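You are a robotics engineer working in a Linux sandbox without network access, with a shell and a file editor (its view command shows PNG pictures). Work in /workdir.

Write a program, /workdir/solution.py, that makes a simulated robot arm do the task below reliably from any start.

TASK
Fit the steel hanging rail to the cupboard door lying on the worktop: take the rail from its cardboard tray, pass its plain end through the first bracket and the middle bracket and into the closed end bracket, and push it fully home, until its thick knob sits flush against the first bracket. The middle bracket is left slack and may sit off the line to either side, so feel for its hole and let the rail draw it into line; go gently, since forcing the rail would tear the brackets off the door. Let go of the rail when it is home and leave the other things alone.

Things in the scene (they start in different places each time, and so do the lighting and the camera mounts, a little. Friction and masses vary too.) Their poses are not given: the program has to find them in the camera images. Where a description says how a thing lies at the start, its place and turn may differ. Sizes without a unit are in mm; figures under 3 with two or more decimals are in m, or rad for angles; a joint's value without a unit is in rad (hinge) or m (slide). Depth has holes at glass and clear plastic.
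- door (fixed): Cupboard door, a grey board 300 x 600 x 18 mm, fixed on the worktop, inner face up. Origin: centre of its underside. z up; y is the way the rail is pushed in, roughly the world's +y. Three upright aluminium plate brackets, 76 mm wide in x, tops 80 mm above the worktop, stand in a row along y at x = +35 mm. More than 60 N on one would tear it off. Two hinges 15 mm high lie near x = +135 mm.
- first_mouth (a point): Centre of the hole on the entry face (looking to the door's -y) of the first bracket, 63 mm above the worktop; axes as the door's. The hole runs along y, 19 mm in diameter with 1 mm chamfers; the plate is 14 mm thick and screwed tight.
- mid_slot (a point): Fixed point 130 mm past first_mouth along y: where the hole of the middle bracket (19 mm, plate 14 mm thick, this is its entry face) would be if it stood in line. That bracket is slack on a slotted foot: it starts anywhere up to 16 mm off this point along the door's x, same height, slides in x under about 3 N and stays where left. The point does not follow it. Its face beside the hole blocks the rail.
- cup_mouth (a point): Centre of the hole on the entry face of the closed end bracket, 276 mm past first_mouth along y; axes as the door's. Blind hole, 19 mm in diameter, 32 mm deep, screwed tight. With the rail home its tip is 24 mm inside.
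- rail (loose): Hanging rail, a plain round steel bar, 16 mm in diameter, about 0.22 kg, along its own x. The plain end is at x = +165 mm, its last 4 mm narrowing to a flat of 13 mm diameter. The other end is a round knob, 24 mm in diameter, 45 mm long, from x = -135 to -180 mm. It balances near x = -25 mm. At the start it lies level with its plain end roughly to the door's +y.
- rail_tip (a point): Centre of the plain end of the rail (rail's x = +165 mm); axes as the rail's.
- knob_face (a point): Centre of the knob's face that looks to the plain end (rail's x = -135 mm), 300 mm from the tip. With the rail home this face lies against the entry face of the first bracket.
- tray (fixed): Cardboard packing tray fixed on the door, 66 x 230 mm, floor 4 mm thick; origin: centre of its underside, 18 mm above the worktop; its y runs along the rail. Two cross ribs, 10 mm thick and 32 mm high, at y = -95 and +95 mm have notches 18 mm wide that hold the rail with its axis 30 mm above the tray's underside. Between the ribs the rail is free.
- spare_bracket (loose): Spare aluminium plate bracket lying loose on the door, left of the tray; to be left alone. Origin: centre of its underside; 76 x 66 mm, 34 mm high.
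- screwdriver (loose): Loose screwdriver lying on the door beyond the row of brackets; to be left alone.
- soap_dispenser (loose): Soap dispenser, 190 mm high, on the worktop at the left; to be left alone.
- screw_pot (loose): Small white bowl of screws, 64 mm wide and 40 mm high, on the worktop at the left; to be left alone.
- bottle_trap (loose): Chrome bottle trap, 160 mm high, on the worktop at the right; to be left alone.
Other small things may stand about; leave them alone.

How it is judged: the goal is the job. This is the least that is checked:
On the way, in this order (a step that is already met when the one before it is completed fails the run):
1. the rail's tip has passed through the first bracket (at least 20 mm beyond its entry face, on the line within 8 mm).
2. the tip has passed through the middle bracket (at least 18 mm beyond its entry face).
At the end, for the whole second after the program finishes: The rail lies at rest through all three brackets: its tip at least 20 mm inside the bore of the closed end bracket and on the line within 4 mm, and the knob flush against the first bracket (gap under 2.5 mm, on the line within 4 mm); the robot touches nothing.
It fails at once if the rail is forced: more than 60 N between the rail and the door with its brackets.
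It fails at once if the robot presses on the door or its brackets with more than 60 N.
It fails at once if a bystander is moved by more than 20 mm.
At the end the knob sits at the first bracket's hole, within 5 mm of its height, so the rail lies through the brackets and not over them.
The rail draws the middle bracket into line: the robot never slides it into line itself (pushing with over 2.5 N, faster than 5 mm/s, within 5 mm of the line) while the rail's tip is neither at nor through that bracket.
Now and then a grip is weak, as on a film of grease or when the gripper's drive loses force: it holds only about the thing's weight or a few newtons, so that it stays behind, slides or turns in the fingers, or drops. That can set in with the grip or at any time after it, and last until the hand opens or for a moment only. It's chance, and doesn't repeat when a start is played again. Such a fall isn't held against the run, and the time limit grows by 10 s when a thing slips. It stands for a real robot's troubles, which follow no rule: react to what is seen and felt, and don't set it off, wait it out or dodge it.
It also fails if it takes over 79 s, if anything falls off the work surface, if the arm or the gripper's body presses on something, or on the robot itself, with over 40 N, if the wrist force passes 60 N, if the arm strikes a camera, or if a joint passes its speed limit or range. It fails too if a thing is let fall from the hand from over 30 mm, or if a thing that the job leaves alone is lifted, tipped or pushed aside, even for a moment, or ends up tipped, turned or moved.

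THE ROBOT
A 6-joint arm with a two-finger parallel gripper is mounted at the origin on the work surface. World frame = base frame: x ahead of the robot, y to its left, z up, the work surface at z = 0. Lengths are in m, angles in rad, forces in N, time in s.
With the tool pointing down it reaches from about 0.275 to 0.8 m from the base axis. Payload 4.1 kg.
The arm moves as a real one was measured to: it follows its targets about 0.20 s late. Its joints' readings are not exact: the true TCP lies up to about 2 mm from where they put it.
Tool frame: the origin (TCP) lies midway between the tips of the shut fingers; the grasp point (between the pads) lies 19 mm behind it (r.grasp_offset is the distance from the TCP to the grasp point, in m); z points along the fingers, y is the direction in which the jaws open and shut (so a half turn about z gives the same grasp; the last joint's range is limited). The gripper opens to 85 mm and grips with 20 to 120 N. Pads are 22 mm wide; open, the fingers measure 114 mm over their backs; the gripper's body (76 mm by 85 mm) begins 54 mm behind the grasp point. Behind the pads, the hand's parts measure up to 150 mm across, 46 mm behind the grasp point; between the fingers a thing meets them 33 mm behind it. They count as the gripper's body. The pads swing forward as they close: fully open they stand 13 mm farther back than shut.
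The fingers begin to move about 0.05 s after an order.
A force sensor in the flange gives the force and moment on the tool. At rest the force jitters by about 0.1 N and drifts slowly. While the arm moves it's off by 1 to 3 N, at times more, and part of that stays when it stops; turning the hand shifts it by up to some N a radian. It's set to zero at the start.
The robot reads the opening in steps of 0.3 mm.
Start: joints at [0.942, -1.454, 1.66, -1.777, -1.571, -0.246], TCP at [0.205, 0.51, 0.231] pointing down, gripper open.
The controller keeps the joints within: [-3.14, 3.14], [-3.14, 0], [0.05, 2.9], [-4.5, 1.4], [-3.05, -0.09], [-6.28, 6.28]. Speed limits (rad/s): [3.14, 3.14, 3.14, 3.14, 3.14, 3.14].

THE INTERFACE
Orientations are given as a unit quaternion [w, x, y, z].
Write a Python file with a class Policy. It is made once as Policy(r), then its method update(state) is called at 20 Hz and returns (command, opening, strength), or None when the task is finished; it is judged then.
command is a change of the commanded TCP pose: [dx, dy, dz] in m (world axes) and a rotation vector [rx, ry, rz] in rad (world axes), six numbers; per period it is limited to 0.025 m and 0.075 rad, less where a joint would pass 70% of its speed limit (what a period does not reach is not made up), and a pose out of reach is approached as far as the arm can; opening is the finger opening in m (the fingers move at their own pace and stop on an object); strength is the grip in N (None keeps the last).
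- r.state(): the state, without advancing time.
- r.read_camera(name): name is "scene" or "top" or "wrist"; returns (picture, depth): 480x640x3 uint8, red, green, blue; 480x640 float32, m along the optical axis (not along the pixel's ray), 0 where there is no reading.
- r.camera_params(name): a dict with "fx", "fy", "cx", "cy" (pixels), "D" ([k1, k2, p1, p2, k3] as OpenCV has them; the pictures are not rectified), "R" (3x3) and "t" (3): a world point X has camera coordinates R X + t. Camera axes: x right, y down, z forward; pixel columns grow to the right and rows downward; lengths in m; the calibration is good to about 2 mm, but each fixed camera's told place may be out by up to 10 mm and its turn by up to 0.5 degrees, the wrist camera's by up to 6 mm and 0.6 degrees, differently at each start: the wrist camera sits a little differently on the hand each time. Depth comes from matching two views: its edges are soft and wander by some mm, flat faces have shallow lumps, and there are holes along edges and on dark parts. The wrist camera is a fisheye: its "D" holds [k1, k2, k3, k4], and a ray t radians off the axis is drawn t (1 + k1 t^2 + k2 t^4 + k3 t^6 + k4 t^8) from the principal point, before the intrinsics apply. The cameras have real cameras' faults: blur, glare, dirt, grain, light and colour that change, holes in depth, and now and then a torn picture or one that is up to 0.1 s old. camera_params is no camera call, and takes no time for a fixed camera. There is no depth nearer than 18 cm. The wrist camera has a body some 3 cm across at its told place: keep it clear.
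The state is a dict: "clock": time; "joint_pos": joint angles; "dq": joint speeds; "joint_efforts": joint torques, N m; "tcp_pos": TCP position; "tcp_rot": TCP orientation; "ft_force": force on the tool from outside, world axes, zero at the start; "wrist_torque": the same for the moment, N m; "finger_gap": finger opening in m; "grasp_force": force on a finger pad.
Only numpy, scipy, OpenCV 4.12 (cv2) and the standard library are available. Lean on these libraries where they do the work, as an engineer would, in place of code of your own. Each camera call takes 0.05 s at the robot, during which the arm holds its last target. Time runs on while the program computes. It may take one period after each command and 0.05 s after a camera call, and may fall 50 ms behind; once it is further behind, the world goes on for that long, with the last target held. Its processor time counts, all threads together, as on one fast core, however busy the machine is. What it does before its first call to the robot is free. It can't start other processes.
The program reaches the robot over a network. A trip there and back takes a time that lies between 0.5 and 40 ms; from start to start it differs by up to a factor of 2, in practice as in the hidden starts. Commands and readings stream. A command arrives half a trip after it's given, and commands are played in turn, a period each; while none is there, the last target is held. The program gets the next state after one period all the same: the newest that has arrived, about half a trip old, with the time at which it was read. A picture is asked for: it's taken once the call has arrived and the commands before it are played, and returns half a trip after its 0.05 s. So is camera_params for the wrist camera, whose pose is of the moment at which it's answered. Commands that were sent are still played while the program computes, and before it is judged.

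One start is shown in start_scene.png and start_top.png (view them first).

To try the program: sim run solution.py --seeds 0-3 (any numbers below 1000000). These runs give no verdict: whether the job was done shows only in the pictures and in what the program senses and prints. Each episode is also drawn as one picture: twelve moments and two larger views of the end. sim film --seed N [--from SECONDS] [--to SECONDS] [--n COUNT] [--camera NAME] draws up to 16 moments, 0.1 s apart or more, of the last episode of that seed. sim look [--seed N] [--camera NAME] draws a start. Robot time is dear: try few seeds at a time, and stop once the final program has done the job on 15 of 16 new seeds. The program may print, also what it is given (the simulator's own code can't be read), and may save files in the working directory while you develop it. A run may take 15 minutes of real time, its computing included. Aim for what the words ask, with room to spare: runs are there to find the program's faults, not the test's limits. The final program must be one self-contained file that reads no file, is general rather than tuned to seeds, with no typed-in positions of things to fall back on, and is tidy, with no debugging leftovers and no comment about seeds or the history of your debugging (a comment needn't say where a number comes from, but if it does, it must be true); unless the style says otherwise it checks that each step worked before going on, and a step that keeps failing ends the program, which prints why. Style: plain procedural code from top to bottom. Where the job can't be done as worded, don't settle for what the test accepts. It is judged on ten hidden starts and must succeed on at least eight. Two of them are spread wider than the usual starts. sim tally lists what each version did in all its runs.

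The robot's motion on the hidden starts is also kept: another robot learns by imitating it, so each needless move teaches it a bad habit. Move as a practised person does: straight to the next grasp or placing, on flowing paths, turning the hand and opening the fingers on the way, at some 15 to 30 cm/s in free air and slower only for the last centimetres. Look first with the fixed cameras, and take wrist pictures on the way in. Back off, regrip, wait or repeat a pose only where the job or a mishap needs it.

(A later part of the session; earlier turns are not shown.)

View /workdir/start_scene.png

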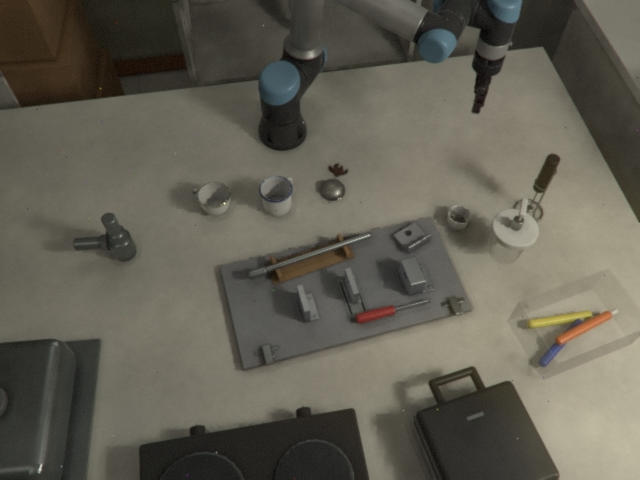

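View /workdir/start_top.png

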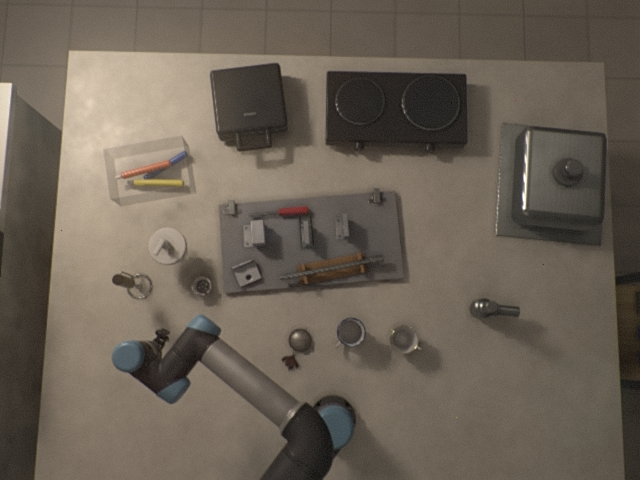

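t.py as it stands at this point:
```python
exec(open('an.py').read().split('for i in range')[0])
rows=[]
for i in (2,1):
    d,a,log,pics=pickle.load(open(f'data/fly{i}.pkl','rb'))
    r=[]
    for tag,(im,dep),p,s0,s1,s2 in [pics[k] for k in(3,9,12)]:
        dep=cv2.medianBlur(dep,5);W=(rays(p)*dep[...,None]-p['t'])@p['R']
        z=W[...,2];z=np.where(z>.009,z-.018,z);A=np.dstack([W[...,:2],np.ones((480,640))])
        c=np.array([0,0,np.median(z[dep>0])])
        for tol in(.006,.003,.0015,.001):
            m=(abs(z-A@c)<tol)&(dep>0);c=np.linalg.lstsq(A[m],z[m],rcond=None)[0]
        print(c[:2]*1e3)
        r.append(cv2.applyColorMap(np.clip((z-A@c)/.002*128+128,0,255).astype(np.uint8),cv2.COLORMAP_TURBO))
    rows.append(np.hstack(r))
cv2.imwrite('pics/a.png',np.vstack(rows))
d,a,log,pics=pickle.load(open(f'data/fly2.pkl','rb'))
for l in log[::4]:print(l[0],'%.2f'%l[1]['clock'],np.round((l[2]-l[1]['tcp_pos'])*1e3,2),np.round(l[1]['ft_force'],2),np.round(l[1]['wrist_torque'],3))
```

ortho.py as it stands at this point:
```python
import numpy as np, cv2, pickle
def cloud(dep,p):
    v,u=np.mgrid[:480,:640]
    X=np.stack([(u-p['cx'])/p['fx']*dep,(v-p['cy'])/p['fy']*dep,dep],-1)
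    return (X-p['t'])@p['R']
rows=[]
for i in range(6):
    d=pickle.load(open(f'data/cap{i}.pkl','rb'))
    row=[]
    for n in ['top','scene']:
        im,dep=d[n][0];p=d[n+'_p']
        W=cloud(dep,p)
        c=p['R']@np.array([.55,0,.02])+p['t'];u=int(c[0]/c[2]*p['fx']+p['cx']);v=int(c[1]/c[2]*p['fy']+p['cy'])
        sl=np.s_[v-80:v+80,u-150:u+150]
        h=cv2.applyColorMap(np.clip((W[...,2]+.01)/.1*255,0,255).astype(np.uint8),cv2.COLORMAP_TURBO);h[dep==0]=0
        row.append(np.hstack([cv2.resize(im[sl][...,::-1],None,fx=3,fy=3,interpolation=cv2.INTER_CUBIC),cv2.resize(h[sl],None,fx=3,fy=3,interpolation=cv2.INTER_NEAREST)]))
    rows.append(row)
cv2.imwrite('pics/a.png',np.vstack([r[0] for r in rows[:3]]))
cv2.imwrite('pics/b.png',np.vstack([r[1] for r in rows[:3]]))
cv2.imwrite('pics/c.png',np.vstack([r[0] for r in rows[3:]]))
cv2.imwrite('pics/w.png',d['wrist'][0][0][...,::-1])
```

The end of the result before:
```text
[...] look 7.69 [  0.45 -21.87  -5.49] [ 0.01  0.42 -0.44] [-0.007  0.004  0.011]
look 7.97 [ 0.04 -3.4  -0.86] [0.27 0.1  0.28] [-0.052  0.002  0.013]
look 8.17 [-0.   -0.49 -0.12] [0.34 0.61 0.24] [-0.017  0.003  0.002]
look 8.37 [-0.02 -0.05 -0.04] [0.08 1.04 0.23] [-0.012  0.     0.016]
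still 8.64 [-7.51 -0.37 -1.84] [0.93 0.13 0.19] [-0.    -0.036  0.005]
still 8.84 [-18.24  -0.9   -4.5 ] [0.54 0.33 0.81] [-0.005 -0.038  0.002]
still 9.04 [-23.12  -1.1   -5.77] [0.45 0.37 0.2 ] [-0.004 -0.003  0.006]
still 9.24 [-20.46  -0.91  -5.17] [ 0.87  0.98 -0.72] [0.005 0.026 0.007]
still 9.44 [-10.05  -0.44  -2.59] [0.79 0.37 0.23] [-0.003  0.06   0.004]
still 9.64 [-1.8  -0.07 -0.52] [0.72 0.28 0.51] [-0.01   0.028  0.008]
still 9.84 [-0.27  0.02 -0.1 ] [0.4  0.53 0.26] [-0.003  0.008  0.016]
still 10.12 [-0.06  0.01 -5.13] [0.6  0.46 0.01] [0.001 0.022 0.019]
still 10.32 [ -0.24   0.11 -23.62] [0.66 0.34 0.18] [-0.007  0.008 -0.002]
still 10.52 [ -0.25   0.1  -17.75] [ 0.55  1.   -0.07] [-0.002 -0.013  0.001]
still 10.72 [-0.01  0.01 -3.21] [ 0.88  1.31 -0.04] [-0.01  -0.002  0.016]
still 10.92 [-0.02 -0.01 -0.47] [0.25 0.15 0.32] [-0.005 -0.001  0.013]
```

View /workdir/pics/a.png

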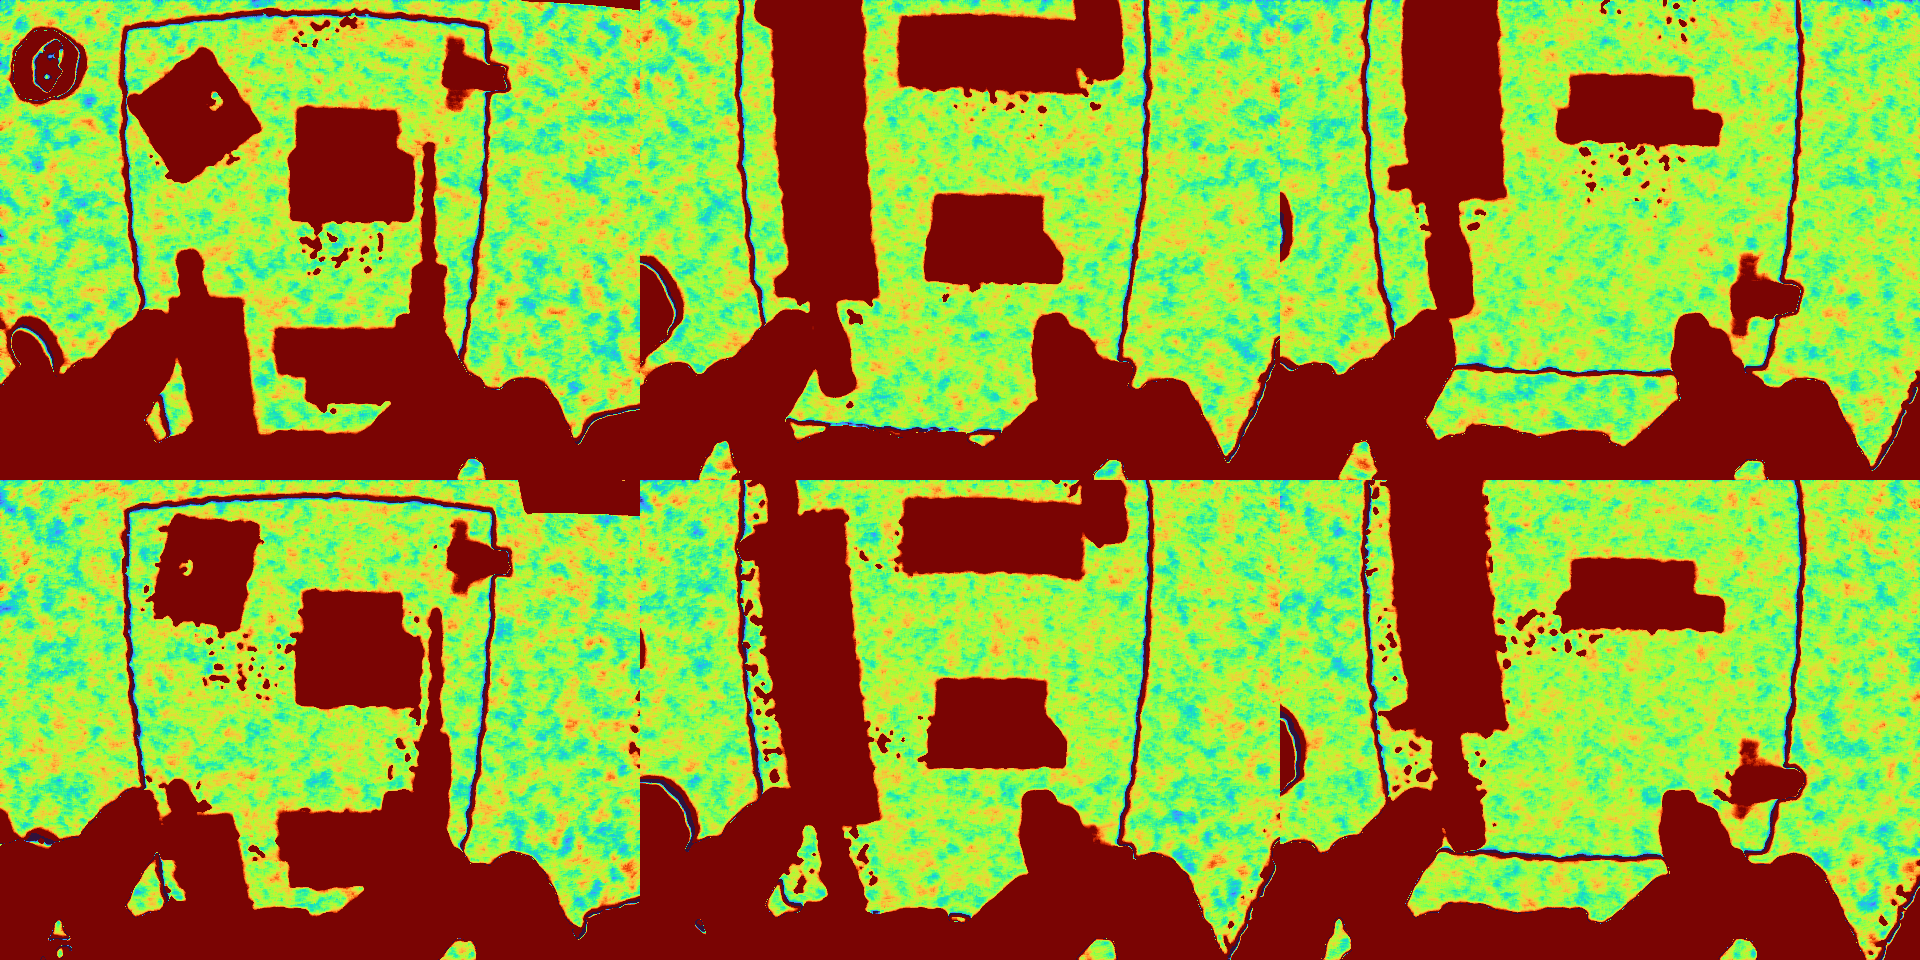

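```bash
cd /workdir; cat > core.py <<'E'
"""Fit the hanging rail: take it by the knob and thread it through the three brackets."""
from types import SimpleNamespace

import cv2
import numpy as np
from scipy.interpolate import BSpline
from scipy.optimize import least_squares
from scipy.spatial.transform import Rotation
from scipy.stats import theilslopes

cv2.setNumThreads(1)

PERIOD = 0.05
UP = np.array([0.0, 0.0, 1.0])

# The row frame has the door's axes and stands on the worktop below the first bracket's mouth.
DOOR_TOP, BRACKET_TOP, HOLE_Z, TRAY_AXIS_Z = 0.018, 0.080, 0.063, 0.048
DOOR_CENTRE, DOOR_HALF = np.array([-0.035, 0.120]), np.array([0.150, 0.300])
PLATES = ((0.0, 0.014), (0.130, 0.144), (0.276, 0.316))  # y from entry face to back
RAIL_LENGTH, BAR_LENGTH, BAR_RADIUS, KNOB_RADIUS = 0.345, 0.300, 0.008, 0.012

# Height maps cover the worktop in front of the robot.
CELL, MAP_CORNER, MAP_SHAPE = 0.005, np.array([0.15, -0.80]), (170, 300)


class Failure(Exception):
    """A step that cannot be done; the text says why."""


# ---------------------------------------------------------------- geometry

def turn(yaw):
    return Rotation.from_euler("z", yaw).as_matrix()


def heading(yaw, pitch=0.0):
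    """Unit vector along the world's +y, turned by yaw and raised by pitch."""
    return np.array([-np.sin(yaw) * np.cos(pitch), np.cos(yaw) * np.cos(pitch), np.sin(pitch)])


def hand_axes(along):
    """Hand pointing down, its x (the camera's side) along a rail and its jaws level."""
    across = np.cross(along, UP)
    across /= np.linalg.norm(across)
    return Rotation.from_matrix(np.column_stack([along, across, np.cross(along, across)]))


def tcp_axes(state):
    return Rotation.from_quat(np.roll(state["tcp_rot"], -1))


def to_row(row, points):
    return (points - row.origin) @ turn(row.yaw)


def to_world(row, x, y, z):
    return row.origin + turn(row.yaw) @ [x, y, z]


def beyond_door(row, points):
    """How far points lie outside the door's outline; negative over the door."""
    return (np.abs(to_row(row, points)[..., :2] - DOOR_CENTRE) - DOOR_HALF).max(axis=-1)


def ease(u):
    u = np.clip(u, 0.0, 1.0)
    return u * u * (3 - 2 * u)


def fit_plane(xy, z, level, tolerances):
    """Slopes and offset of the plane that most points near the given level lie on."""
    terms = np.column_stack([xy, np.ones(len(xy))])
    plane = np.array([0.0, 0.0, level])
    for tolerance in tolerances:
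        near = np.abs(z - terms @ plane) < tolerance
        plane = np.linalg.lstsq(terms[near], z[near], rcond=None)[0]
    return plane


# ---------------------------------------------------------------- height maps

def height_map(points):
    cells = np.floor((points[:, :2] - MAP_CORNER) / CELL).astype(int)
    inside = ((cells >= 0) & (cells < MAP_SHAPE)).all(axis=1)
    index = np.ravel_multi_index(cells[inside].T, MAP_SHAPE)
    total, count = (
        cv2.GaussianBlur(np.bincount(index, w, np.prod(MAP_SHAPE)).reshape(MAP_SHAPE), (0, 0), 0.6)
        for w in (np.clip(points[inside, 2], -0.01, 0.1), np.ones(len(index))))
    return (total / (count + 1e-6)).astype(np.float32)


def search_map(heights, centre, half, yaws, score):
    """Best (score, place, yaw) over turned patches of the map, of half sizes in cells."""
    i, j = (centre[:2] - MAP_CORNER) / CELL - 0.5
    best = (-np.inf, centre, 0.0)
    for yaw in yaws:
        c, s = np.cos(yaw), np.sin(yaw)
        warp = np.array([[c, s, j - c * half[1] - s * half[0]], [-s, c, i + s * half[1] - c * half[0]]])
        scores = score(cv2.warpAffine(heights, warp, (2 * half[1] + 1, 2 * half[0] + 1),
                                      flags=cv2.INTER_LINEAR | cv2.WARP_INVERSE_MAP))
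        _, value, _, peak = cv2.minMaxLoc(scores)
        if value > best[0]:
            offset = (peak[::-1] - (np.array(scores.shape) - 1) / 2) * CELL
            best = (value, np.append(centre[:2], 0) + turn(yaw)[:, :2] @ offset, yaw)
    return best


def door_template():
    """Heights of the door with its brackets, about the door's centre."""
    x, y = np.mgrid[-36:37, -66:67] * CELL + DOOR_CENTRE[:, None, None]

    def box(centre, half):
        return (np.clip((half[0] - np.abs(x - centre[0])) / CELL + 0.5, 0, 1)
                * np.clip((half[1] - np.abs(y - centre[1])) / CELL + 0.5, 0, 1))

    heights = DOOR_TOP * box(DOOR_CENTRE, DOOR_HALF)
    for front, back in PLATES:
        heights += (BRACKET_TOP - DOOR_TOP) * box((0, (front + back) / 2), (0.038, (back - front) / 2))
    return cv2.GaussianBlur(heights, (0, 0), 1).astype(np.float32)


def ridge_score(patch):
    """Mean rise above both flanks, over one rail's length."""
    rise = np.minimum(patch - np.roll(patch, 5, axis=0), patch - np.roll(patch, -5, axis=0))
    return cv2.blur(np.clip(rise, -0.005, 0.02), (round(RAIL_LENGTH / CELL), 1))[6:-6, 35:-35]


def find_ridge(heights, centre, reach, yaws):
    """Rough rail whose middle lies within reach (across, along) of centre, or None."""
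    half = (round(reach[0] / CELL) + 6, round(reach[1] / CELL) + 35)
    score, middle, yaw = search_map(heights, centre, half, yaws, ridge_score)
    if score < 0.005:
        return None
    return SimpleNamespace(end=middle - heading(yaw) * RAIL_LENGTH / 2, yaw=yaw, pitch=0.0)


# ---------------------------------------------------------------- fixed cameras

def fixed_camera_map(r, name):
    """Height map from two depth pictures, slid along the rays to put the worktop at zero."""
    camera = r.camera_params(name)
    depths = np.stack([r.read_camera(name)[1] for _ in range(2)])
    count = (depths > 0).sum(axis=0)
    v, u = np.nonzero(count)
    rays = np.column_stack([(u - camera["cx"]) / camera["fx"], (v - camera["cy"]) / camera["fy"],
                            np.ones(len(u))]) @ camera["R"]
    points = rays * (depths.sum(axis=0)[v, u] / count[v, u])[:, None] - camera["t"] @ camera["R"]
    cells = (points[:, :2] - MAP_CORNER) / CELL
    inside = ((cells > 0) & (cells < MAP_SHAPE)).all(axis=1)
    points, rays = points[inside], rays[inside]
    some = points[::7]
    plane = fit_plane(some[:, :2], some[:, 2], np.percentile(some[:, 2], 35), (0.02, 0.012, 0.008, 0.008))
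    return height_map(points - rays * ((points[:, :2] @ plane[:2] + plane[2]) / rays[:, 2])[:, None])


def survey(r):
    """Row of brackets and rail, to a centimetre or two, from the fixed cameras."""
    template = door_template()

    def door_score(patch):
        return cv2.matchTemplate(patch, template, cv2.TM_CCOEFF_NORMED)

    middle = MAP_CORNER + np.array(MAP_SHAPE) * CELL / 2
    for _ in range(3):
        found = []
        for name in ("top", "scene"):
            heights = fixed_camera_map(r, name)
            _, centre, yaw = search_map(heights, middle, (80, 140), np.arange(-0.6, 0.61, 0.05), door_score)
            score, centre, yaw = search_map(heights, centre, (40, 70), yaw + np.arange(-4, 5) * 0.01, door_score)
            rail = find_ridge(heights, centre, (0.14, 0.2), yaw + np.arange(-0.4, 0.41, 0.02))
            if score > 0.55 and rail:
                found.append([*(centre - turn(yaw)[:, :2] @ DOOR_CENTRE), yaw, *rail.end, rail.yaw])
        if found and np.ptp(found, axis=0)[[0, 1, 4, 5]].max() < 0.08:
            mean = np.mean(found, axis=0)
            return (SimpleNamespace(origin=mean[:3], yaw=mean[3], slack=0.0),
                    SimpleNamespace(end=mean[4:7], yaw=mean[7], pitch=0.0))
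    raise Failure("the fixed cameras do not show the door and the rail")


# ---------------------------------------------------------------- wrist camera

def wrist_camera(params, state):
    """The camera's told mount in the tool frame, with the ray of every second pixel."""
    to_tool = tcp_axes(state).as_matrix().T
    matrix = np.array([[params["fx"], 0, params["cx"]], [0, params["fy"], params["cy"]], [0, 0, 1]])
    v, u = np.mgrid[0:480:2, 0:640:2].astype(float)
    flat = cv2.fisheye.undistortPoints(np.dstack([u, v]), matrix, params["D"])
    return SimpleNamespace(matrix=matrix, distortion=params["D"], rays=np.dstack([flat, np.ones_like(u)]),
                           axes=to_tool @ params["R"].T,
                           place=to_tool @ (-params["t"] @ params["R"] - state["tcp_pos"]))


def make_view(camera, row, depth, before, after):
    """Points of one depth picture about the camera, levelled on the door and the worktop."""
    velocity = (after["tcp_pos"] - before["tcp_pos"]) / max(after["clock"] - before["clock"], PERIOD)
    tool = tcp_axes(before).as_matrix()
    place = after["tcp_pos"] - velocity * PERIOD + tool @ camera.place
    smooth = cv2.medianBlur(depth, 5)[::2, ::2]
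    points = (camera.rays * smooth[..., None]) @ (tool @ camera.axes).T
    some = points[::3, ::3][smooth[::3, ::3] > 0]
    outside = beyond_door(row, some + place)
    clear = (np.abs(outside) > 0.03) & (outside < 0.15)
    if clear.sum() < 500:
        return None
    z = some[clear, 2] - DOOR_TOP * (outside[clear] < 0)
    plane = fit_plane(some[clear, :2], z, np.percentile(z, 30), (0.005, 0.003, 0.0015, 0.001))
    if abs(plane[2] + place[2]) > 0.03 or np.abs(plane[:2]).max() > 0.03:
        return None
    level = Rotation.from_rotvec([-plane[1], plane[0], 0]).as_matrix()
    view = SimpleNamespace(points=points @ level.T, valid=smooth > 0, holes=depth == 0, tool=tool,
                           tilt=tool.T @ [-plane[1], plane[0], 0], velocity=velocity * [1, 1, 0],
                           place=np.append(place[:2], -plane[2]))
    view.brackets = find_brackets(view, row)
    return view


def find_brackets(view, row):
    """(number, centre about the camera) of each bracket whose top is wholly in view."""
    local = to_row(row, view.points + view.place)
    tops = (view.valid & (np.abs(local[..., 2] - BRACKET_TOP) < 0.006)).astype(np.uint8)
    tops = cv2.morphologyEx(tops, cv2.MORPH_OPEN, np.ones((3, 3)))
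    blind = cv2.morphologyEx((~view.valid).astype(np.uint8), cv2.MORPH_OPEN, np.ones((11, 11)))
    blind = cv2.dilate(blind, np.ones((5, 5)), borderValue=1) > 0
    count, labels, stats, _ = cv2.connectedComponentsWithStats(tops)
    found = []
    for label in range(1, count):
        if stats[label, cv2.CC_STAT_AREA] < 200 or blind[labels == label].any():
            continue
        low, high = np.percentile(local[labels == label][:, :2], [2, 98], axis=0)
        centre, size = (low + high) / 2, (high - low) / 0.96
        for number, (front, back) in enumerate(PLATES):
            if (np.abs(centre - [0, (front + back) / 2]).max() < 0.06
                    and np.abs(size - [0.074, back - front]).max() < 0.005):
                found.append((number, to_world(row, *centre, BRACKET_TOP) - view.place))
    return found


def fit_row(views, row):
    """Row's pose and slack, the camera's twist and each picture's age, from all sightings."""
    sightings = [(k, number, seen) for k, view in enumerate(views) for number, seen in view.brackets]
    if {number for _, number, _ in sightings} != {0, 1, 2}:
        return None
    index, number, seen = map(np.array, zip(*sightings))
    places, velocities = np.array([v.place for v in views]), np.array([v.velocity for v in views])
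    along = np.mean(PLATES, axis=1)[number]

    def misfit(p):
        x, y, yaw, slack, twist = p[:5]
        points = places[index] - velocities[index] * p[5:][index, None] + seen @ turn(twist).T
        local = (points - [x, y, 0]) @ turn(yaw)
        return np.concatenate([(local[:, 0] - slack * (number == 1)) / 0.0005,
                               (local[:, 1] - along) / 0.001, p[5:] / 0.01, [twist / 0.006]])

    fit = least_squares(misfit, np.r_[row.origin[:2], row.yaw, np.zeros(2 + len(views))], x_scale=0.01)
    fit = least_squares(misfit, fit.x, loss="cauchy", f_scale=1.5, x_scale=0.01, max_nfev=25)
    if np.median(np.abs(fit.fun)) > 2 or abs(fit.x[3]) > 0.022:
        return None
    x, y, yaw, slack, twist = fit.x[:5]
    #DBG print('res',np.round(fit.fun,1),number)
    return SimpleNamespace(origin=np.array([x, y, 0]), yaw=yaw, slack=slack), twist, fit.x[5:]


def place_from_fingers(camera, views, axes):
    """The camera's place on the hand, from the outline that the open fingers leave in depth."""
    holes = np.mean([view.holes for view in views], axis=0, dtype=np.float32)
    x, y = np.arange(-0.015, 0.030, 0.00025), np.arange(-0.065, 0.065, 0.00025)
    grid = np.dstack([*np.meshgrid(x, y, indexing="ij"), np.full((len(x), len(y)), -0.013)])
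    rays = (grid - camera.place) @ axes
    pixels = cv2.fisheye.distortPoints(rays[..., :2] / rays[..., 2:], camera.matrix, camera.distortion)
    finger = cv2.remap(holes, pixels.astype(np.float32), None, cv2.INTER_LINEAR) > 0.6
    finger = cv2.morphologyEx(finger.astype(np.uint8), cv2.MORPH_OPEN, np.ones((17, 17)))
    corners = []
    for side in (-1, 1):
        half = finger[:, side * y > 0.03][:, ::side]
        outward = y[side * y > 0.03][::side]
        front = np.flatnonzero(half.sum(axis=1) > 16)
        if len(front) < 70:
            raise Failure("the wrist camera does not show the fingers")
        corners.append([x[front[-1]], outward[half[front[-64:-16]].argmax(axis=1)].mean(), -0.013])
    # The outline is that of the pads' corners, grown by the depth's soft edge.
    scale = 0.0840 / (corners[1][1] - corners[0][1])
    #DBG print('scale',scale,np.round(corners,4))
    return np.array([0.0115, 0, -0.013]) - scale * (np.mean(corners, axis=0) - camera.place)


def calibrate(camera, views, row):
    """Measure the row and correct the camera's mount; the views are moved to match."""
    fitted = fit_row(views, row)
    if fitted is None:
        return None
    row, twist, ages = fitted
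    tool = views[-1].tool
    correction = np.median([view.tilt for view in views], axis=0) + tool.T @ UP * twist
    axes = Rotation.from_rotvec(correction).as_matrix() @ camera.axes
    place = place_from_fingers(camera, views, axes)
    shift = tool @ (place - camera.place) * [1, 1, 0]
    #DBG print('mount',np.round(correction*1e3,1),np.round((place-camera.place)*1e3,1),'ages',np.round(ages,3))
    camera.axes, camera.place = axes, place
    row.origin += shift
    for view, age in zip(views, ages):
        view.points = view.points @ turn(twist).T
        view.place += shift - view.velocity * age
    return row


def cloud(views):
    return np.vstack([view.points[view.valid] + view.place for view in views])


def fit_rail(points, rail):
    """Refine a rough rail: its axis from the ridge's slices, then the end of its knob."""
    local = (points - rail.end * [1, 1, 0]) @ turn(rail.yaw)
    local = local[(np.abs(local[:, 0]) < 0.022) & (np.abs(local[:, 1] - 0.14) < 0.2) & (local[:, 2] < 0.11)]
    slices = []
    for start in np.arange(0.06, 0.33, 0.01):
        x, _, z = local[(local[:, 1] >= start) & (local[:, 1] < start + 0.01)].T
        if len(z) > 60:
            top = np.percentile(z, 90)
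            crest = x[z > top - 0.005]
            if 0.0025 < crest.std() < 0.006:
                slices.append([start + 0.005, crest.mean(), top - BAR_RADIUS])
    if len(slices) < 5:
        return None
    along, across, height = np.transpose(slices)
    (dx, x0), (dz, z0) = (theilslopes(v, along, method="joint")[:2] for v in (across, height))
    x, y, z = local.T
    core = (np.abs(x - x0 - dx * y) < 0.005) & (y < 0.06)
    order = np.argsort(y[core])
    on_rail = (z > z0 + dz * y)[core][order]
    if min(on_rail.sum(), (~on_rail).sum()) < 20:
        return None
    end = y[core][order][np.argmin(np.cumsum(np.where(on_rail, 1, -1)))]
    #DBG print('rail slices',len(slices),np.std(across-x0-dx*along),np.std(height-z0-dz*along))
    return SimpleNamespace(end=rail.end * [1, 1, 0] + turn(rail.yaw) @ [x0 + dx * end, end, z0 + dz * end],
                           yaw=rail.yaw - np.arctan(dx), pitch=np.arctan(dz))


def rail_point(rail, distance):
    """Point of the rail's axis at a distance from the knob's outer end."""
    return rail.end + heading(rail.yaw, rail.pitch) * distance


def locate_rail(views, guess, reach, swing):
    points = cloud(views)
    rough = find_ridge(height_map(points), rail_point(guess, RAIL_LENGTH / 2), reach,
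                       guess.yaw + np.arange(-swing, swing + 0.01, 0.02))
    return rough and fit_rail(points, rough)

E
cat > t.py <<'E'
import pickle,time
exec(open('core.py').read().replace('#DBG ',''))
for i in range(4):
    d,a,log,pics=pickle.load(open(f'data/fly{i}.pkl','rb'))
    cp=pickle.load(open(f'data/cap{i}.pkl','rb'))
    r=SimpleNamespace(camera_params=lambda n:cp[n+'_p'],read_camera=lambda n:cp[n][np.random.randint(3)])
    t=time.time();row,rail=survey(r);print('\nsurvey',time.time()-t,row,rail)
    cam=wrist_camera(pics[0][2],pics[0][3])
    t=time.time();views=[make_view(cam,row,p[1][1],p[3],p[4]) for p in pics[3:13]];print((time.time()-t)/10)
    t=time.time();row=calibrate(cam,views,row);print(row,time.time()-t)
    t=time.time();rl=locate_rail(views[-6:],rail,(.04,.06),.16);print(rl,time.time()-t)
    v=make_view(cam,row,pics[13][1][1],pics[13][3],pics[13][4]);print(fit_rail(cloud([v]),rl))
    P=to_row(row,cloud(views));m=(abs(P[:,2]-.018)<.002)&(abs(P[:,0]+.03)<.02);print('door y',np.percentile(P[m,1],[.05,99.95]));m=(abs(P[:,2]-.018)<.002)&(abs(P[:,1]-.06)<.02);print('door x',np.percentile(P[m,0],[.2,99.8]))
E
python3 t.py
```

```text

survey 0.2120680809020996 namespace(origin=array([ 0.57084359, -0.00656312,  0.        ]), yaw=np.float64(-0.15499999999999958), slack=0.0) namespace(end=array([ 0.45191813, -0.05036132,  0.        ]), yaw=np.float64(-0.07499999999999918), pitch=0.0)
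0.0072966814041137695
res [-0.3  0.3  0.4 -0.2  0.   0.7  0.5 -1.5 -0.5 -0.9 -0.1  1.1  0.9  0.1
  0.2  0.6 -0.2 -0.5  0.1 -0.4  0.1 -0.3  0.  -0.2  0.  -0.1 -0.3 -0.
  0.4  0.6 -0.   0.3 -0.   0.  -0.1] [2 2 1 1 1 1 0 1 0 0 0 0]
scale 0.9902376128200395 [[ 0.0053 -0.0399 -0.013 ]
 [ 0.006   0.045  -0.013 ]]
mount [-7.3  4.5  0.8] [ 5.2 -2.7  1.3] ages [ 0.    -0.001 -0.003 -0.     0.004  0.006 -0.     0.003 -0.     0.   ]
namespace(origin=array([ 0.57539143, -0.01229622,  0.        ]), yaw=np.float64(-0.1478342595332332), slack=np.float64(-0.0036654811840968957)) 0.017900466918945312
rail slices 27 0.00035465215761005484 0.00014607539890947757
namespace(end=array([ 0.46199675, -0.04934346,  0.04752162]), yaw=np.float64(-0.08870976611084366), pitch=np.float64(-0.00045049475888413746)) 0.06871247291564941
rail slices 11 0.0003702418032768091 0.003518366702753993
namespace(end=array([ 0.45879737, -0.05290095,  0.04776463]), yaw=np.float64(-0.09462556301675405), pitch=np.float64(-0.0017442166818993398))
door y [-0.17264116  0.42209973]
door x [-0.31176863  0.11233141]

survey 0.17215657234191895 namespace(origin=array([0.59119592, 0.06041197, 0.        ]), yaw=np.float64(0.010000000000000555), slack=0.0) namespace(end=array([ 0.48436179, -0.09035075,  0.        ]), yaw=np.float64(0.120000000000001), pitch=0.0)
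0.00734860897064209
res [ 0.4 -0.4 -0.6 -0.3  1.3  0.2  0.5  0.3 -0.8  0.4  0.  -0.8  0.6 -0.3
 -0.1  0.2 -0.3 -0.2  0.   0.4 -0.1  0.1 -0.4  0.2 -0.   0.5  0.2 -0.
  0.5  0.4 -0.  -0.   0.4 -0.  -0.5] [2 2 1 1 1 1 1 0 1 0 0 0]
scale 1.0071816648972702 [[ 0.007  -0.0464 -0.013 ]
 [ 0.0068  0.037  -0.013 ]]
mount [-1.4  5.5  3.3] [ 5.1  4.8 -0.9] ages [-0.     0.005  0.002 -0.     0.005  0.004 -0.    -0.     0.004 -0.   ]
namespace(origin=array([0.59334986, 0.04533159, 0.        ]), yaw=np.float64(0.0070727145269438105), slack=np.float64(-0.0068467113159751845)) 0.018294811248779297
rail slices 25 0.00030226964906738337 9.77757469768169e-05
namespace(end=array([ 0.48618229, -0.0961701 ,  0.04753915]), yaw=np.float64(0.09389031660150524), pitch=np.float64(-0.0002658177441911579)) 0.055071115493774414
rail slices 10 0.000315133558198095 7.684054284453541e-05
namespace(end=array([ 0.48464603, -0.10640393,  0.04786737]), yaw=np.float64(0.08528108304864783), pitch=np.float64(-0.0013166011740661883))
door y [-0.17339409  0.42368606]
door x [-0.31382212  0.11329633]

survey 0.15920734405517578 namespace(origin=array([0.60489618, 0.02547999, 0.        ]), yaw=np.float64(0.020000000000000576), slack=0.0) namespace(end=array([ 0.4895924, -0.0926938,  0.       ]), yaw=np.float64(0.030000000000000922), pitch=0.0)
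0.007071995735168457
res [ 0.5 -0.5  0.1 -0.6 -0.3  1.4 -0.1  0.6 -0.3 -0.4  0.1  0.7 -0.3 -0.3
  0.3 -0.2  0.1  0.   0.1 -0.3 -0.  -0.  -0.   0.5  0.5 -0.   0.4 -0.2
 -0.   0.3  0.   0.   0.3] [2 2 1 1 1 1 1 0 0 0 0]
scale 1.015361369932006 [[ 0.0055 -0.0414 -0.013 ]
 [ 0.0055  0.0413 -0.013 ]]
mount [ 5.7  2.6 -1.5] [ 7.   0.3 -2. ] ages [-0.     0.005  0.005 -0.     0.004 -0.002 -0.     0.003  0.     0.   ]
namespace(origin=array([0.60246129, 0.01481181, 0.        ]), yaw=np.float64(0.02626123745243793), slack=np.float64(0.011148365310601129)) 0.01982259750366211
rail slices 25 0.00022057878849884293 0.00011334331275289842
namespace(end=array([ 0.49414755, -0.09506794,  0.04760457]), yaw=np.float64(0.0543939996206995), pitch=np.float64(-0.0002823443338459412)) 0.053913116455078125
rail slices 12 0.0002410951337562909 0.00011387261906496252
namespace(end=array([ 0.49386395, -0.10227186,  0.04761579]), yaw=np.float64(0.0573243405606721), pitch=np.float64(0.0011126656743923422))
door y [-0.17459252  0.42292077]
door x [-0.18346309  0.11351705]

survey 0.16118788719177246 namespace(origin=array([ 0.68929855, -0.0989794 ,  0.        ]), yaw=np.float64(0.13500000000000068), slack=0.0) namespace(end=array([ 0.58185628, -0.19597398,  0.        ]), yaw=np.float64(0.125000000000001), pitch=0.0)
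0.006786847114562988
res [ 0.2 -0.2 -0.2  1.2 -0.9 -0.6  1.6 -0.1 -0.5 -0.   1.3 -0.6  0.2  0.2
  0.2  0.1 -0.1  0.2  0.  -0.3  0.1 -0.1  0.2 -0.  -0.3 -0.2 -0.  -0.1
 -0.3 -0.   0.6 -0.  -0.   0.   0.4  0.  -0.4] [2 1 2 1 1 1 1 1 0 0 0 0 0]
scale 0.9943279901356342 [[ 0.0093 -0.0425 -0.013 ]
 [ 0.0093  0.042  -0.013 ]]
mount [-3.8  5.8  2.6] [1.9 0.2 0.7] ages [-0.    -0.001 -0.003 -0.     0.006 -0.    -0.     0.     0.004  0.   ]
namespace(origin=array([ 0.68917302, -0.09417515,  0.        ]), yaw=np.float64(0.1414492633120607), slack=np.float64(-0.011713617549237615)) 0.0168759822845459
rail slices 27 0.00026895996039444906 0.0001091614129887375
namespace(end=array([ 0.57842986, -0.19024789,  0.04761873]), yaw=np.float64(0.10885332324763812), pitch=np.float64(0.00015977877354820947)) 0.04539775848388672
rail slices 9 0.00022486557064244018 7.293211906264985e-05
namespace(end=array([ 0.57886424, -0.20337633,  0.04797169]), yaw=np.float64(0.11414983186156581), pitch=np.float64(-0.0005330226389521808))
door y [-0.17354272  0.41470705]
door x [-0.1826388   0.23739017]
```

```bash
cd /workdir; python3 - <<'E'
s=open('core.py').read()
s=s.replace('[-0.035, 0.120]','[-0.035, 0.125]')
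s=s.replace('''    blind = cv2.morphologyEx((~view.valid).astype(np.uint8), cv2.MORPH_OPEN, np.ones((11, 11)))
    blind = cv2.dilate(blind, np.ones((5, 5)), borderValue=1) > 0
''','''    blind = cv2.dilate(view.blind, np.ones((3, 3)), borderValue=1) > 0
''')
s=s.replace('''    view = SimpleNamespace(points=points @ level.T, valid=smooth > 0, holes=depth == 0, tool=tool,
''','''    blind = cv2.morphologyEx((smooth == 0).astype(np.uint8), cv2.MORPH_OPEN, np.ones((11, 11)))
    blind = cv2.dilate(blind, np.ones((9, 9)))  # the fingers, with their soft edges
    view = SimpleNamespace(points=points @ level.T, valid=(smooth > 0) & (blind == 0), blind=blind,
                           holes=depth == 0, tool=tool,
''')
s=s.replace("on_rail = (z > z0 + dz * y)[core][order]","on_rail = (np.abs(z - z0 - dz * y - 0.009) < 0.009)[core][order]")
open('core.py','w').write(s)
E
cat > t.py <<'E'
import pickle,time
exec(open('core.py').read())
for i in range(4):
    d,a,log,pics=pickle.load(open(f'data/fly{i}.pkl','rb'))
    cp=pickle.load(open(f'data/cap{i}.pkl','rb'))
    r=SimpleNamespace(camera_params=lambda n:cp[n+'_p'],read_camera=lambda n:cp[n][np.random.randint(3)])
    row,rail=survey(r)
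    cam=wrist_camera(pics[0][2],pics[0][3])
    views=[make_view(cam,row,p[1][1],p[3],p[4]) for p in pics[3:13]]
    row=calibrate(cam,views,row);print(row)
    rl=locate_rail(views[-6:],rail,(.04,.06),.16)
    v=make_view(cam,row,pics[13][1][1],pics[13][3],pics[13][4])
    for k in(0,.004):
      for vs in [views[-6:],[views[-4]],[views[-1]],[v]]:
        P=np.vstack([w.points[w.valid]*(1+np.c_[k/-w.points[w.valid][:,2:]]*[1,1,0])+w.place for w in vs])
        q=fit_rail(P,rl)
        if q: print(k,np.round(((q.end-rl.end)@turn(rl.yaw))*1e3,1),np.round(((rail_point(q,.12)-rl.end)@turn(rl.yaw))[0]*1e3,1),round((q.yaw-rl.yaw)*1e3,1))
        else: print(None)
E
python3 t.py
```

```text
namespace(origin=array([ 0.57527582, -0.0122743 ,  0.        ]), yaw=np.float64(-0.14812209103271812), slack=np.float64(-0.003594862446952028))
0 [ 0.  -0.3  0. ] -0.0 0.6
0 [ 0.3 -1.6 -0.1] 0.1 2.0
0 [-0.8 -1.1 -0.2] -0.6 -2.0
0 [-2.8 -3.6  0.3] -2.2 -5.4
0.004 [-1.4 -1.9  0. ] -1.4 0.3
0.004 [-1.2 -3.4 -0.2] -1.3 1.0
0.004 [-1.8 -2.   0.1] -2.1 2.4
0.004 [-2.6 -5.6  0.3] -2.3 -2.4
namespace(origin=array([0.59335471, 0.04536246, 0.        ]), yaw=np.float64(0.007055453047605074), slack=np.float64(-0.006859554038065922))
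0 [-0.1 -0.  -0.1] -0.0 -0.2
0 [ 0.1 15.8 -0.2] 0.1 0.3
0 [-0.4 -0.6 -0.2] -0.2 -2.0
0 [ -2.7 -10.1   0.3] -1.6 -9.2
0.004 [-1.7 -2.8 -0. ] -1.7 0.0
0.004 [-1.5 12.8 -0.2] -1.7 1.2
0.004 [-1.7 -2.  -0.1] -1.8 1.0
0.004 [ -2.8 -12.2   0.2] -1.8 -7.8
namespace(origin=array([0.60246885, 0.01482756, 0.        ]), yaw=np.float64(0.02634377737823987), slack=np.float64(0.0111557279132717))
0 [-0.   0.2 -0. ] -0.0 -0.3
0 [-0.1 -0.1 -0.2] -0.0 -1.0
0 [-0.4 -2.2 -0.2] 0.0 -3.7
0 [ -0.7 -12.   -0. ] -1.2 4.0
0.004 [-1.7 -2.6 -0.1] -1.6 -0.8
0.004 [-1.3 -2.6 -0.3] -1.4 0.8
0.004 [-2.1 -3.1 -0.3] -1.7 -3.8
0.004 [ -1.3 -14.2  -0.1] -1.5 1.1
namespace(origin=array([ 0.68917374, -0.09416817,  0.        ]), yaw=np.float64(0.14145581983753733), slack=np.float64(-0.011713738941769272))
0 [-0.  0. -0.] -0.0 -0.1
0 [-0.4  9.1  0. ] 0.0 -3.3
0 [-0.4 -1.3  0.1] 0.2 -4.8
0 [ -1.  -13.1   0.3] -1.6 5.3
0.004 [-1.8 -1.8 -0. ] -1.6 -1.0
0.004 [-1.9  7.1  0. ] -1.6 -2.3
0.004 [-1.7 -2.4  0.1] -1.5 -1.6
0.004 [ -1.7 -18.9   0.2] -2.0 2.5
```

```bash
cd /workdir; python3 - <<'E'
s=open('core.py').read()
a=s.index('def cloud');b=s.index('    local = local[(np.abs(local[:, 0]) < 0.022)')
s=s[:a]+'''def fit_rail(views, rail):
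    """Refine a rough rail: its axis from the ridge's slices, then the end of its knob."""
    local = []
    for view in views:
        points = view.points[view.valid] @ turn(rail.yaw)
        points[:, 0] *= 1 - 0.004 / points[:, 2]  # seen from aside, a bar's crest leans to the camera
        local.append(points + (view.place - rail.end * [1, 1, 0]) @ turn(rail.yaw))
    local = np.vstack(local)
'''+s[b:]
s=s.replace("(np.abs(z - z0 - dz * y - 0.009) < 0.009)","(np.abs(z - z0 - dz * y - 0.012) < 0.005)").replace("np.abs(x - x0 - dx * y) < 0.005","np.abs(x - x0 - dx * y) < 0.003")
s=s.replace("np.argmin(np.cumsum(np.where(on_rail, 1, -1)))]","np.argmax(np.cumsum(np.where(on_rail, 1, -1)[::-1])[::-1])]")
s=s.replace("    points = cloud(views)\n","    points = np.vstack([view.points[view.valid] + view.place for view in views])\n").replace("fit_rail(points, rough)","fit_rail(views, rough)")
open('core.py','w').write(s)
s=open('t.py').read()
s=s.replace("in(0,.004)","in(0,)").replace("fit_rail(P,rl)","fit_rail(vs,rl)")
open('t.py','w').write(s)
E
python3 t.py
cat > motion.py <<'E'

# ---------------------------------------------------------------- motion

def tick(arm):
    """Send one period of the strokes under way and take in the next state."""
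    arm.strokes = [s for s in arm.strokes if arm.time < s.start + s.duration]
    arm.time += min(PERIOD + arm.lost / 2, 1.5 * PERIOD)
    arm.lost = max(arm.lost - PERIOD / 2, 0.0)
    place, axes = arm.goal.copy(), arm.goal_axes
    for stroke in reversed(arm.strokes):
        shift, spin = stroke.rest(ease((arm.time - stroke.start) / stroke.duration))
        place, axes = place - shift, Rotation.from_rotvec(-spin) * axes
    step, spin = place - arm.place, (axes * arm.axes.inv()).as_rotvec()
    share = min(1.0, 0.024 / max(np.linalg.norm(step), 1e-9), 0.07 / max(np.linalg.norm(spin), 1e-9))
    arm.place, arm.axes = arm.place + step * share, Rotation.from_rotvec(spin * share) * arm.axes
    yield np.concatenate([step, spin]) * share, arm.opening, arm.strength


def stroke(arm, place, axes, duration, via=(), turned_by=1.0):
    """Start a smooth move from the last goal to a new one; it blends with moves under way.

    The path is the spline that the via points pull on, run at an even pace. The hand has
    finished turning at the share turned_by of the path.
    """
    control = np.array([arm.goal, *via, place])
    degree = min(len(control) - 1, 3)
    knots = np.r_[np.zeros(degree), np.linspace(0, 1, len(control) - degree + 1), np.ones(degree)]
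    path = BSpline(knots, control, degree)(np.linspace(0, 1, 200))
    length = np.r_[0, np.cumsum(np.linalg.norm(np.diff(path, axis=0), axis=1) + 1e-12)]
    spin = (axes * arm.goal_axes.inv()).as_rotvec()

    def rest(share):
        done = share if turned_by == 1 else ease(share / turned_by)
        return place - [np.interp(share * length[-1], length, c) for c in path.T], spin * (1 - done)

    arm.strokes.append(SimpleNamespace(start=arm.time, duration=duration, rest=rest))
    arm.goal, arm.goal_axes = np.array(place), axes


def time_left(arm):
    return max([s.start + s.duration - arm.time for s in arm.strokes], default=0.0)


def finish(arm, early=0.0):
    while time_left(arm) > early:
        yield from tick(arm)


def wait(arm, duration):
    for _ in range(round(duration / PERIOD)):
        yield from tick(arm)


def take_view(arm, camera, row):
    before = arm.r.state()
    _, depth = arm.r.read_camera("wrist")
    arm.lost += PERIOD
    return make_view(camera, row, depth, before, arm.r.state())


def fly_in(arm, camera, row, rail):
    """Sweep along the row to above the knob, measuring brackets and rail on the way."""
    above = rail_point(rail, 0.02) * [1, 1, 0] + 0.14 * UP
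    via = [to_world(row, -0.06, 0.33, 0.235), to_world(row, -0.04, 0.15, 0.20), to_world(row, -0.06, 0.0, 0.17)]
    length = np.linalg.norm(np.diff([arm.goal, *via, above], axis=0), axis=1).sum()
    stroke(arm, above, hand_axes(heading(rail.yaw)), length / 0.21, via, turned_by=0.45)
    views = []
    while time_left(arm) > 0:
        yield from wait(arm, 0.15 if time_left(arm) > 0.15 else 0.05)
        x, y, _ = to_row(row, arm.state["tcp_pos"])
        if x > -0.2 and y < 0.34 and (time_left(arm) > 0.15 or time_left(arm) <= 0):
            views.append(take_view(arm, camera, row))
    return [view for view in views if view]
E
cat > exp2_tail.py <<'E'
import pickle
def hand(tip,d,reach=.322,bite=.014):
    a=hand_axes(d);return tip-reach*d+bite*a.apply([0,0,1]),a
def touch(arm,d,speed,limit,dist,name):
    arm.tag=name
    yield from wait(arm,.6);f0=arm.state['ft_force'];t0=arm.state['wrist_torque'];p0=arm.goal.copy()
    for k in range(int(dist/speed/PERIOD)):
        arm.goal=arm.goal+d*speed*PERIOD;yield from tick(arm)
        if np.linalg.norm(arm.state['wrist_torque']-t0)>limit or np.linalg.norm(arm.state['ft_force']-f0)>10:break
    yield from wait(arm,.4)
    stroke(arm,p0,arm.goal_axes,.4);yield from finish(arm);arm.tag='-'
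def job(arm):
    r=arm.r
    camera=wrist_camera(r.camera_params('wrist'),arm.state)
    row,rail=survey(r)
    views=yield from fly_in(arm,camera,row,rail)
    row=calibrate(camera,views,row);rail=locate_rail(views[-5:],rail,(.04,.06),.16)
    print(len(views),row,rail,arm.state['clock']);arm.info=(row,rail)
    rail.pitch=0;rail.end[2]=.048
    arm.opening=.045
    p,a=hand(rail_point(rail,.345),heading(rail.yaw))
    stroke(arm,p,a,.9,[p+.04*UP]);yield from finish(arm);yield from wait(arm,.25)
    arm.tag='close';arm.opening=0;yield from wait(arm,.8);arm.pics.append(r.read_camera('wrist')[0])
    arm.tag='lift';stroke(arm,p+.045*UP,a,.6);yield from finish(arm);yield from wait(arm,.6);arm.pics.append(r.read_camera('wrist')[0])
    d=heading(row.yaw);ex=turn(row.yaw)[:,0];arm.tag='carry'
    stroke(arm,*hand(to_world(row,-.052,.008,.093),d),1.5);yield from finish(arm)
    stroke(arm,*hand(to_world(row,-.052,.012,.063),d),.6);yield from finish(arm)
    yield from touch(arm,ex,.005,.9,.015,'side')
    stroke(arm,*hand(to_world(row,-.052,.012,.096),d),.6);yield from finish(arm)
    stroke(arm,*hand(to_world(row,0,.012,.096),d),.6);yield from finish(arm)
    yield from touch(arm,-UP,.005,.3,.015,'top')
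    stroke(arm,*hand(to_world(row,0.022,-.008,.096),d),.5);yield from finish(arm)
    stroke(arm,*hand(to_world(row,0.022,-.008,.063),d),.6);yield from finish(arm)
    yield from touch(arm,d,.005,2,.016,'face')
    arm.pics.append(r.read_camera('wrist')[0])
    stroke(arm,*hand(to_world(row,0,-.008,.063),d),.6);yield from finish(arm)
    yield from touch(arm,d,.015,2,.04,'hole')
    arm.pics.append(r.read_camera('wrist')[0])
class Policy:
    def __init__(s,r):
        st=r.state()
        s.arm=SimpleNamespace(r=r,state=st,time=0.,lost=0.,strokes=[],place=st['tcp_pos'].copy(),axes=tcp_axes(st),goal=st['tcp_pos'].copy(),goal_axes=tcp_axes(st),opening=.085,strength=120,tag='fly',pics=[],info=None)
        s.g=job(s.arm);s.log=[]
    def update(s,st):
        s.arm.state=st;s.log.append((s.arm.tag,st,s.arm.place.copy()))
        c=next(s.g,None)
        if c is None:
            key='%.0f'%(s.arm.r.camera_params('top')['t'][0]*1e6);print(key)
            pickle.dump((s.arm.info,s.log,s.arm.pics),open('data/e2_%s.pkl'%key,'wb'))
        return c
E
(sed 's/#DBG //' core.py; cat motion.py exp2_tail.py) > exp2.py; sim run exp2.py --seeds 0-2
```

```text
namespace(origin=array([ 0.57528652, -0.01227378,  0.        ]), yaw=np.float64(-0.1481998757882886), slack=np.float64(-0.003599726949468283))
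0 [ 0.1  0.  -0. ] -0.0 0.9
0 [ 0.3  1.8 -0.1] 0.1 2.1
0 [-0.8  0.2 -0.2] -0.6 -1.5
0 [-1.3  0.   0.2] -0.9 -3.6
namespace(origin=array([0.5933503 , 0.04532946, 0.        ]), yaw=np.float64(0.007074423066125674), slack=np.float64(-0.006846565241746604))
0 [ 0.  0. -0.] 0.0 0.2
0 [ 0.2 21.  -0.1] 0.1 1.1
0 [0.1 0.5 0.1] 0.0 1.1
0 [-1.4 -0.1  0.1] -0.1 -10.2
namespace(origin=array([0.60247723, 0.01483894, 0.        ]), yaw=np.float64(0.02646023279645085), slack=np.float64(0.011164206556263179))
0 [-0.1 -0.  -0. ] 0.0 -0.8
0 [ 0.1  3.9 -0.2] 0.1 0.3
0 [ 0.4  3.2 -0.1] 0.1 2.2
0 [ 0.6 -0.2  0.1] 0.2 3.0
namespace(origin=array([ 0.68917302, -0.09417675,  0.        ]), yaw=np.float64(0.14144859577891883), slack=np.float64(-0.011713475062386278))
0 [ 0.  0. -0.] 0.0 0.2
0 [-0.1  1.3 -0.1] 0.1 -1.3
0 [-0.7  0.4  0.1] 0.0 -5.7
0 [0.4 0.  0.2] -0.3 6.2
seed 0: stopped at 4.54 s: the program stopped with an error, or used up its computing time (4.54 s, 0.11 s of it while the program computed)
  peaks (forces smoothed over 0.04 s; joint_speed as a share of its limit): {'wrist_N': 1.39, 'joint_speed': 0.24}
  printed:
    Traceback (most recent call last):
      File "/workdir/exp2.py", line 470, in update
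        c=next(s.g,None)
      File "/workdir/exp2.py", line 443, in job
        rail.pitch=0;rail.end[2]=.048
        ^^^^^^^^^^
    AttributeError: 'NoneType' object has no attribute 'pitch' and no __dict__ for setting new attributes
    res [ 0.1 -0.  -0.4  0.4 -0.6  0.9  0.2 -0.3 -0.1 -0.1  1.3 -0.  -0.9  0.6
     -0.2 -0.5 -0.1 -0.1 -0.3 -0.4 -0.2  0.6 -0.6  0.1  0.5  0.6 -0.7  0.2
      0.3  0.6  0.2  0.3  0.5 -0.1 -0.5 -0.3  0.3 -0.5] [2 2 2 2 1 1 1 1 0 1 0 0 0]
    scale 0.9913332104001465 [[ 0.0058 -0.0401 -0.013 ]
     [ 0.0058  0.0446 -0.013 ]]
    mount [-7.4  4.6  3.1] [ 5.2 -2.3  1.1] ages [-0.007  0.002  0.003  0.006  0.002  0.003  0.005 -0.001 -0.005 -0.003
      0.003]
    11 namespace(origin=array([ 0.57442337, -0.01264   ,  0.        ]), yaw=np.float64(-0.14951882689513), slack=np.float64(-0.003638120488161981)) None 4.4833
seed 1: ran (27.51 s, 0.12 s of it while the program computed)
  peaks (forces smoothed over 0.04 s; joint_speed as a share of its limit): {'wrist_N': 26.04, 'joint_speed': 0.3}
  printed:
    res [-0.1  0.2 -0.1  0.1  0.5 -0.4 -0.2  0.1  0.1  0.1 -0.5  0.2 -0.2 -0.
      0.2 -0.1 -0.2  0.3  0.2 -0.3 -0.2 -0.2  0.1  0.4  0.   0.   0.3 -0.6
      0.3  0.2 -0.4  0.3  0.2  0.2  0.2 -0.2 -1.4] [2 2 2 1 1 1 1 0 0 0 0 0]
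    scale 1.0073074761101735 [[ 0.0075 -0.0466 -0.013 ]
     [ 0.007   0.0368 -0.013 ]]
    mount [-1.8  5.4  8.1] [ 4.7  5.1 -0.9] ages [ 0.     0.     0.003 -0.006  0.003  0.002 -0.004  0.003  0.002  0.002
      0.002 -0.002]
    rail slices 26 0.00025506274309920166 0.0006890568945359729
    12 namespace(origin=array([0.59287845, 0.0438606 , 0.        ]), yaw=np.float64(0.005339432536322498), slack=np.float64(-0.006600902044957688)) namespace(end=array([ 0.48442695, -0.10151938,  0.04774011]), yaw=np.float64(0.09160494681301944), pitch=np.float64(-0.0010434175577211228)) 4.575
    60156
seed 2: ran (27.33 s, 0.18 s of it while the program computed)
  peaks (forces smoothed over 0.04 s; joint_speed as a share of its limit): {'wrist_N': 24.06, 'joint_speed': 0.28}
  printed:
    res [-0.1 -0.1 -0.4  0.7  0.7 -0.4 -0.3  0.4 -0.3  0.6 -1.  -0.1  0.2  0.1
      0.  -0.3  0.4 -0.5 -0.1  0.3 -0.1  0.  -0.4  0.3 -0.1  0.3 -0.6 -0.4
      0.3  0.5  0.4 -0.4 -0.3  0.3  0.6  0.2 -0.2 -0.3] [2 2 2 2 1 1 1 1 1 0 0 0 0]
    scale 1.0133199296305595 [[ 0.0058 -0.0418 -0.013 ]
     [ 0.0055  0.0411 -0.013 ]]
    mount [5.5 2.5 1.7] [ 6.7  0.5 -1.7] ages [-0.006 -0.004  0.003  0.005  0.004 -0.004 -0.003  0.003  0.006  0.002
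     -0.002]
    rail slices 27 0.000380256530874488 0.0006004785580236664
    11 namespace(origin=array([0.60210179, 0.013707  , 0.        ]), yaw=np.float64(0.024285001230999022), slack=np.float64(0.010692136262979985)) namespace(end=array([ 0.49258228, -0.09544754,  0.04774152]), yaw=np.float64(0.05371117761940166), pitch=np.float64(-0.0007423879035013761)) 4.5417
    19512
seed 0 drawn, picture: /workdir/pics/film_13_0.png
seed 1 drawn, picture: /workdir/pics/film_13_1.png
seed 2 drawn, picture: /workdir/pics/film_13_2.png
3 run
```

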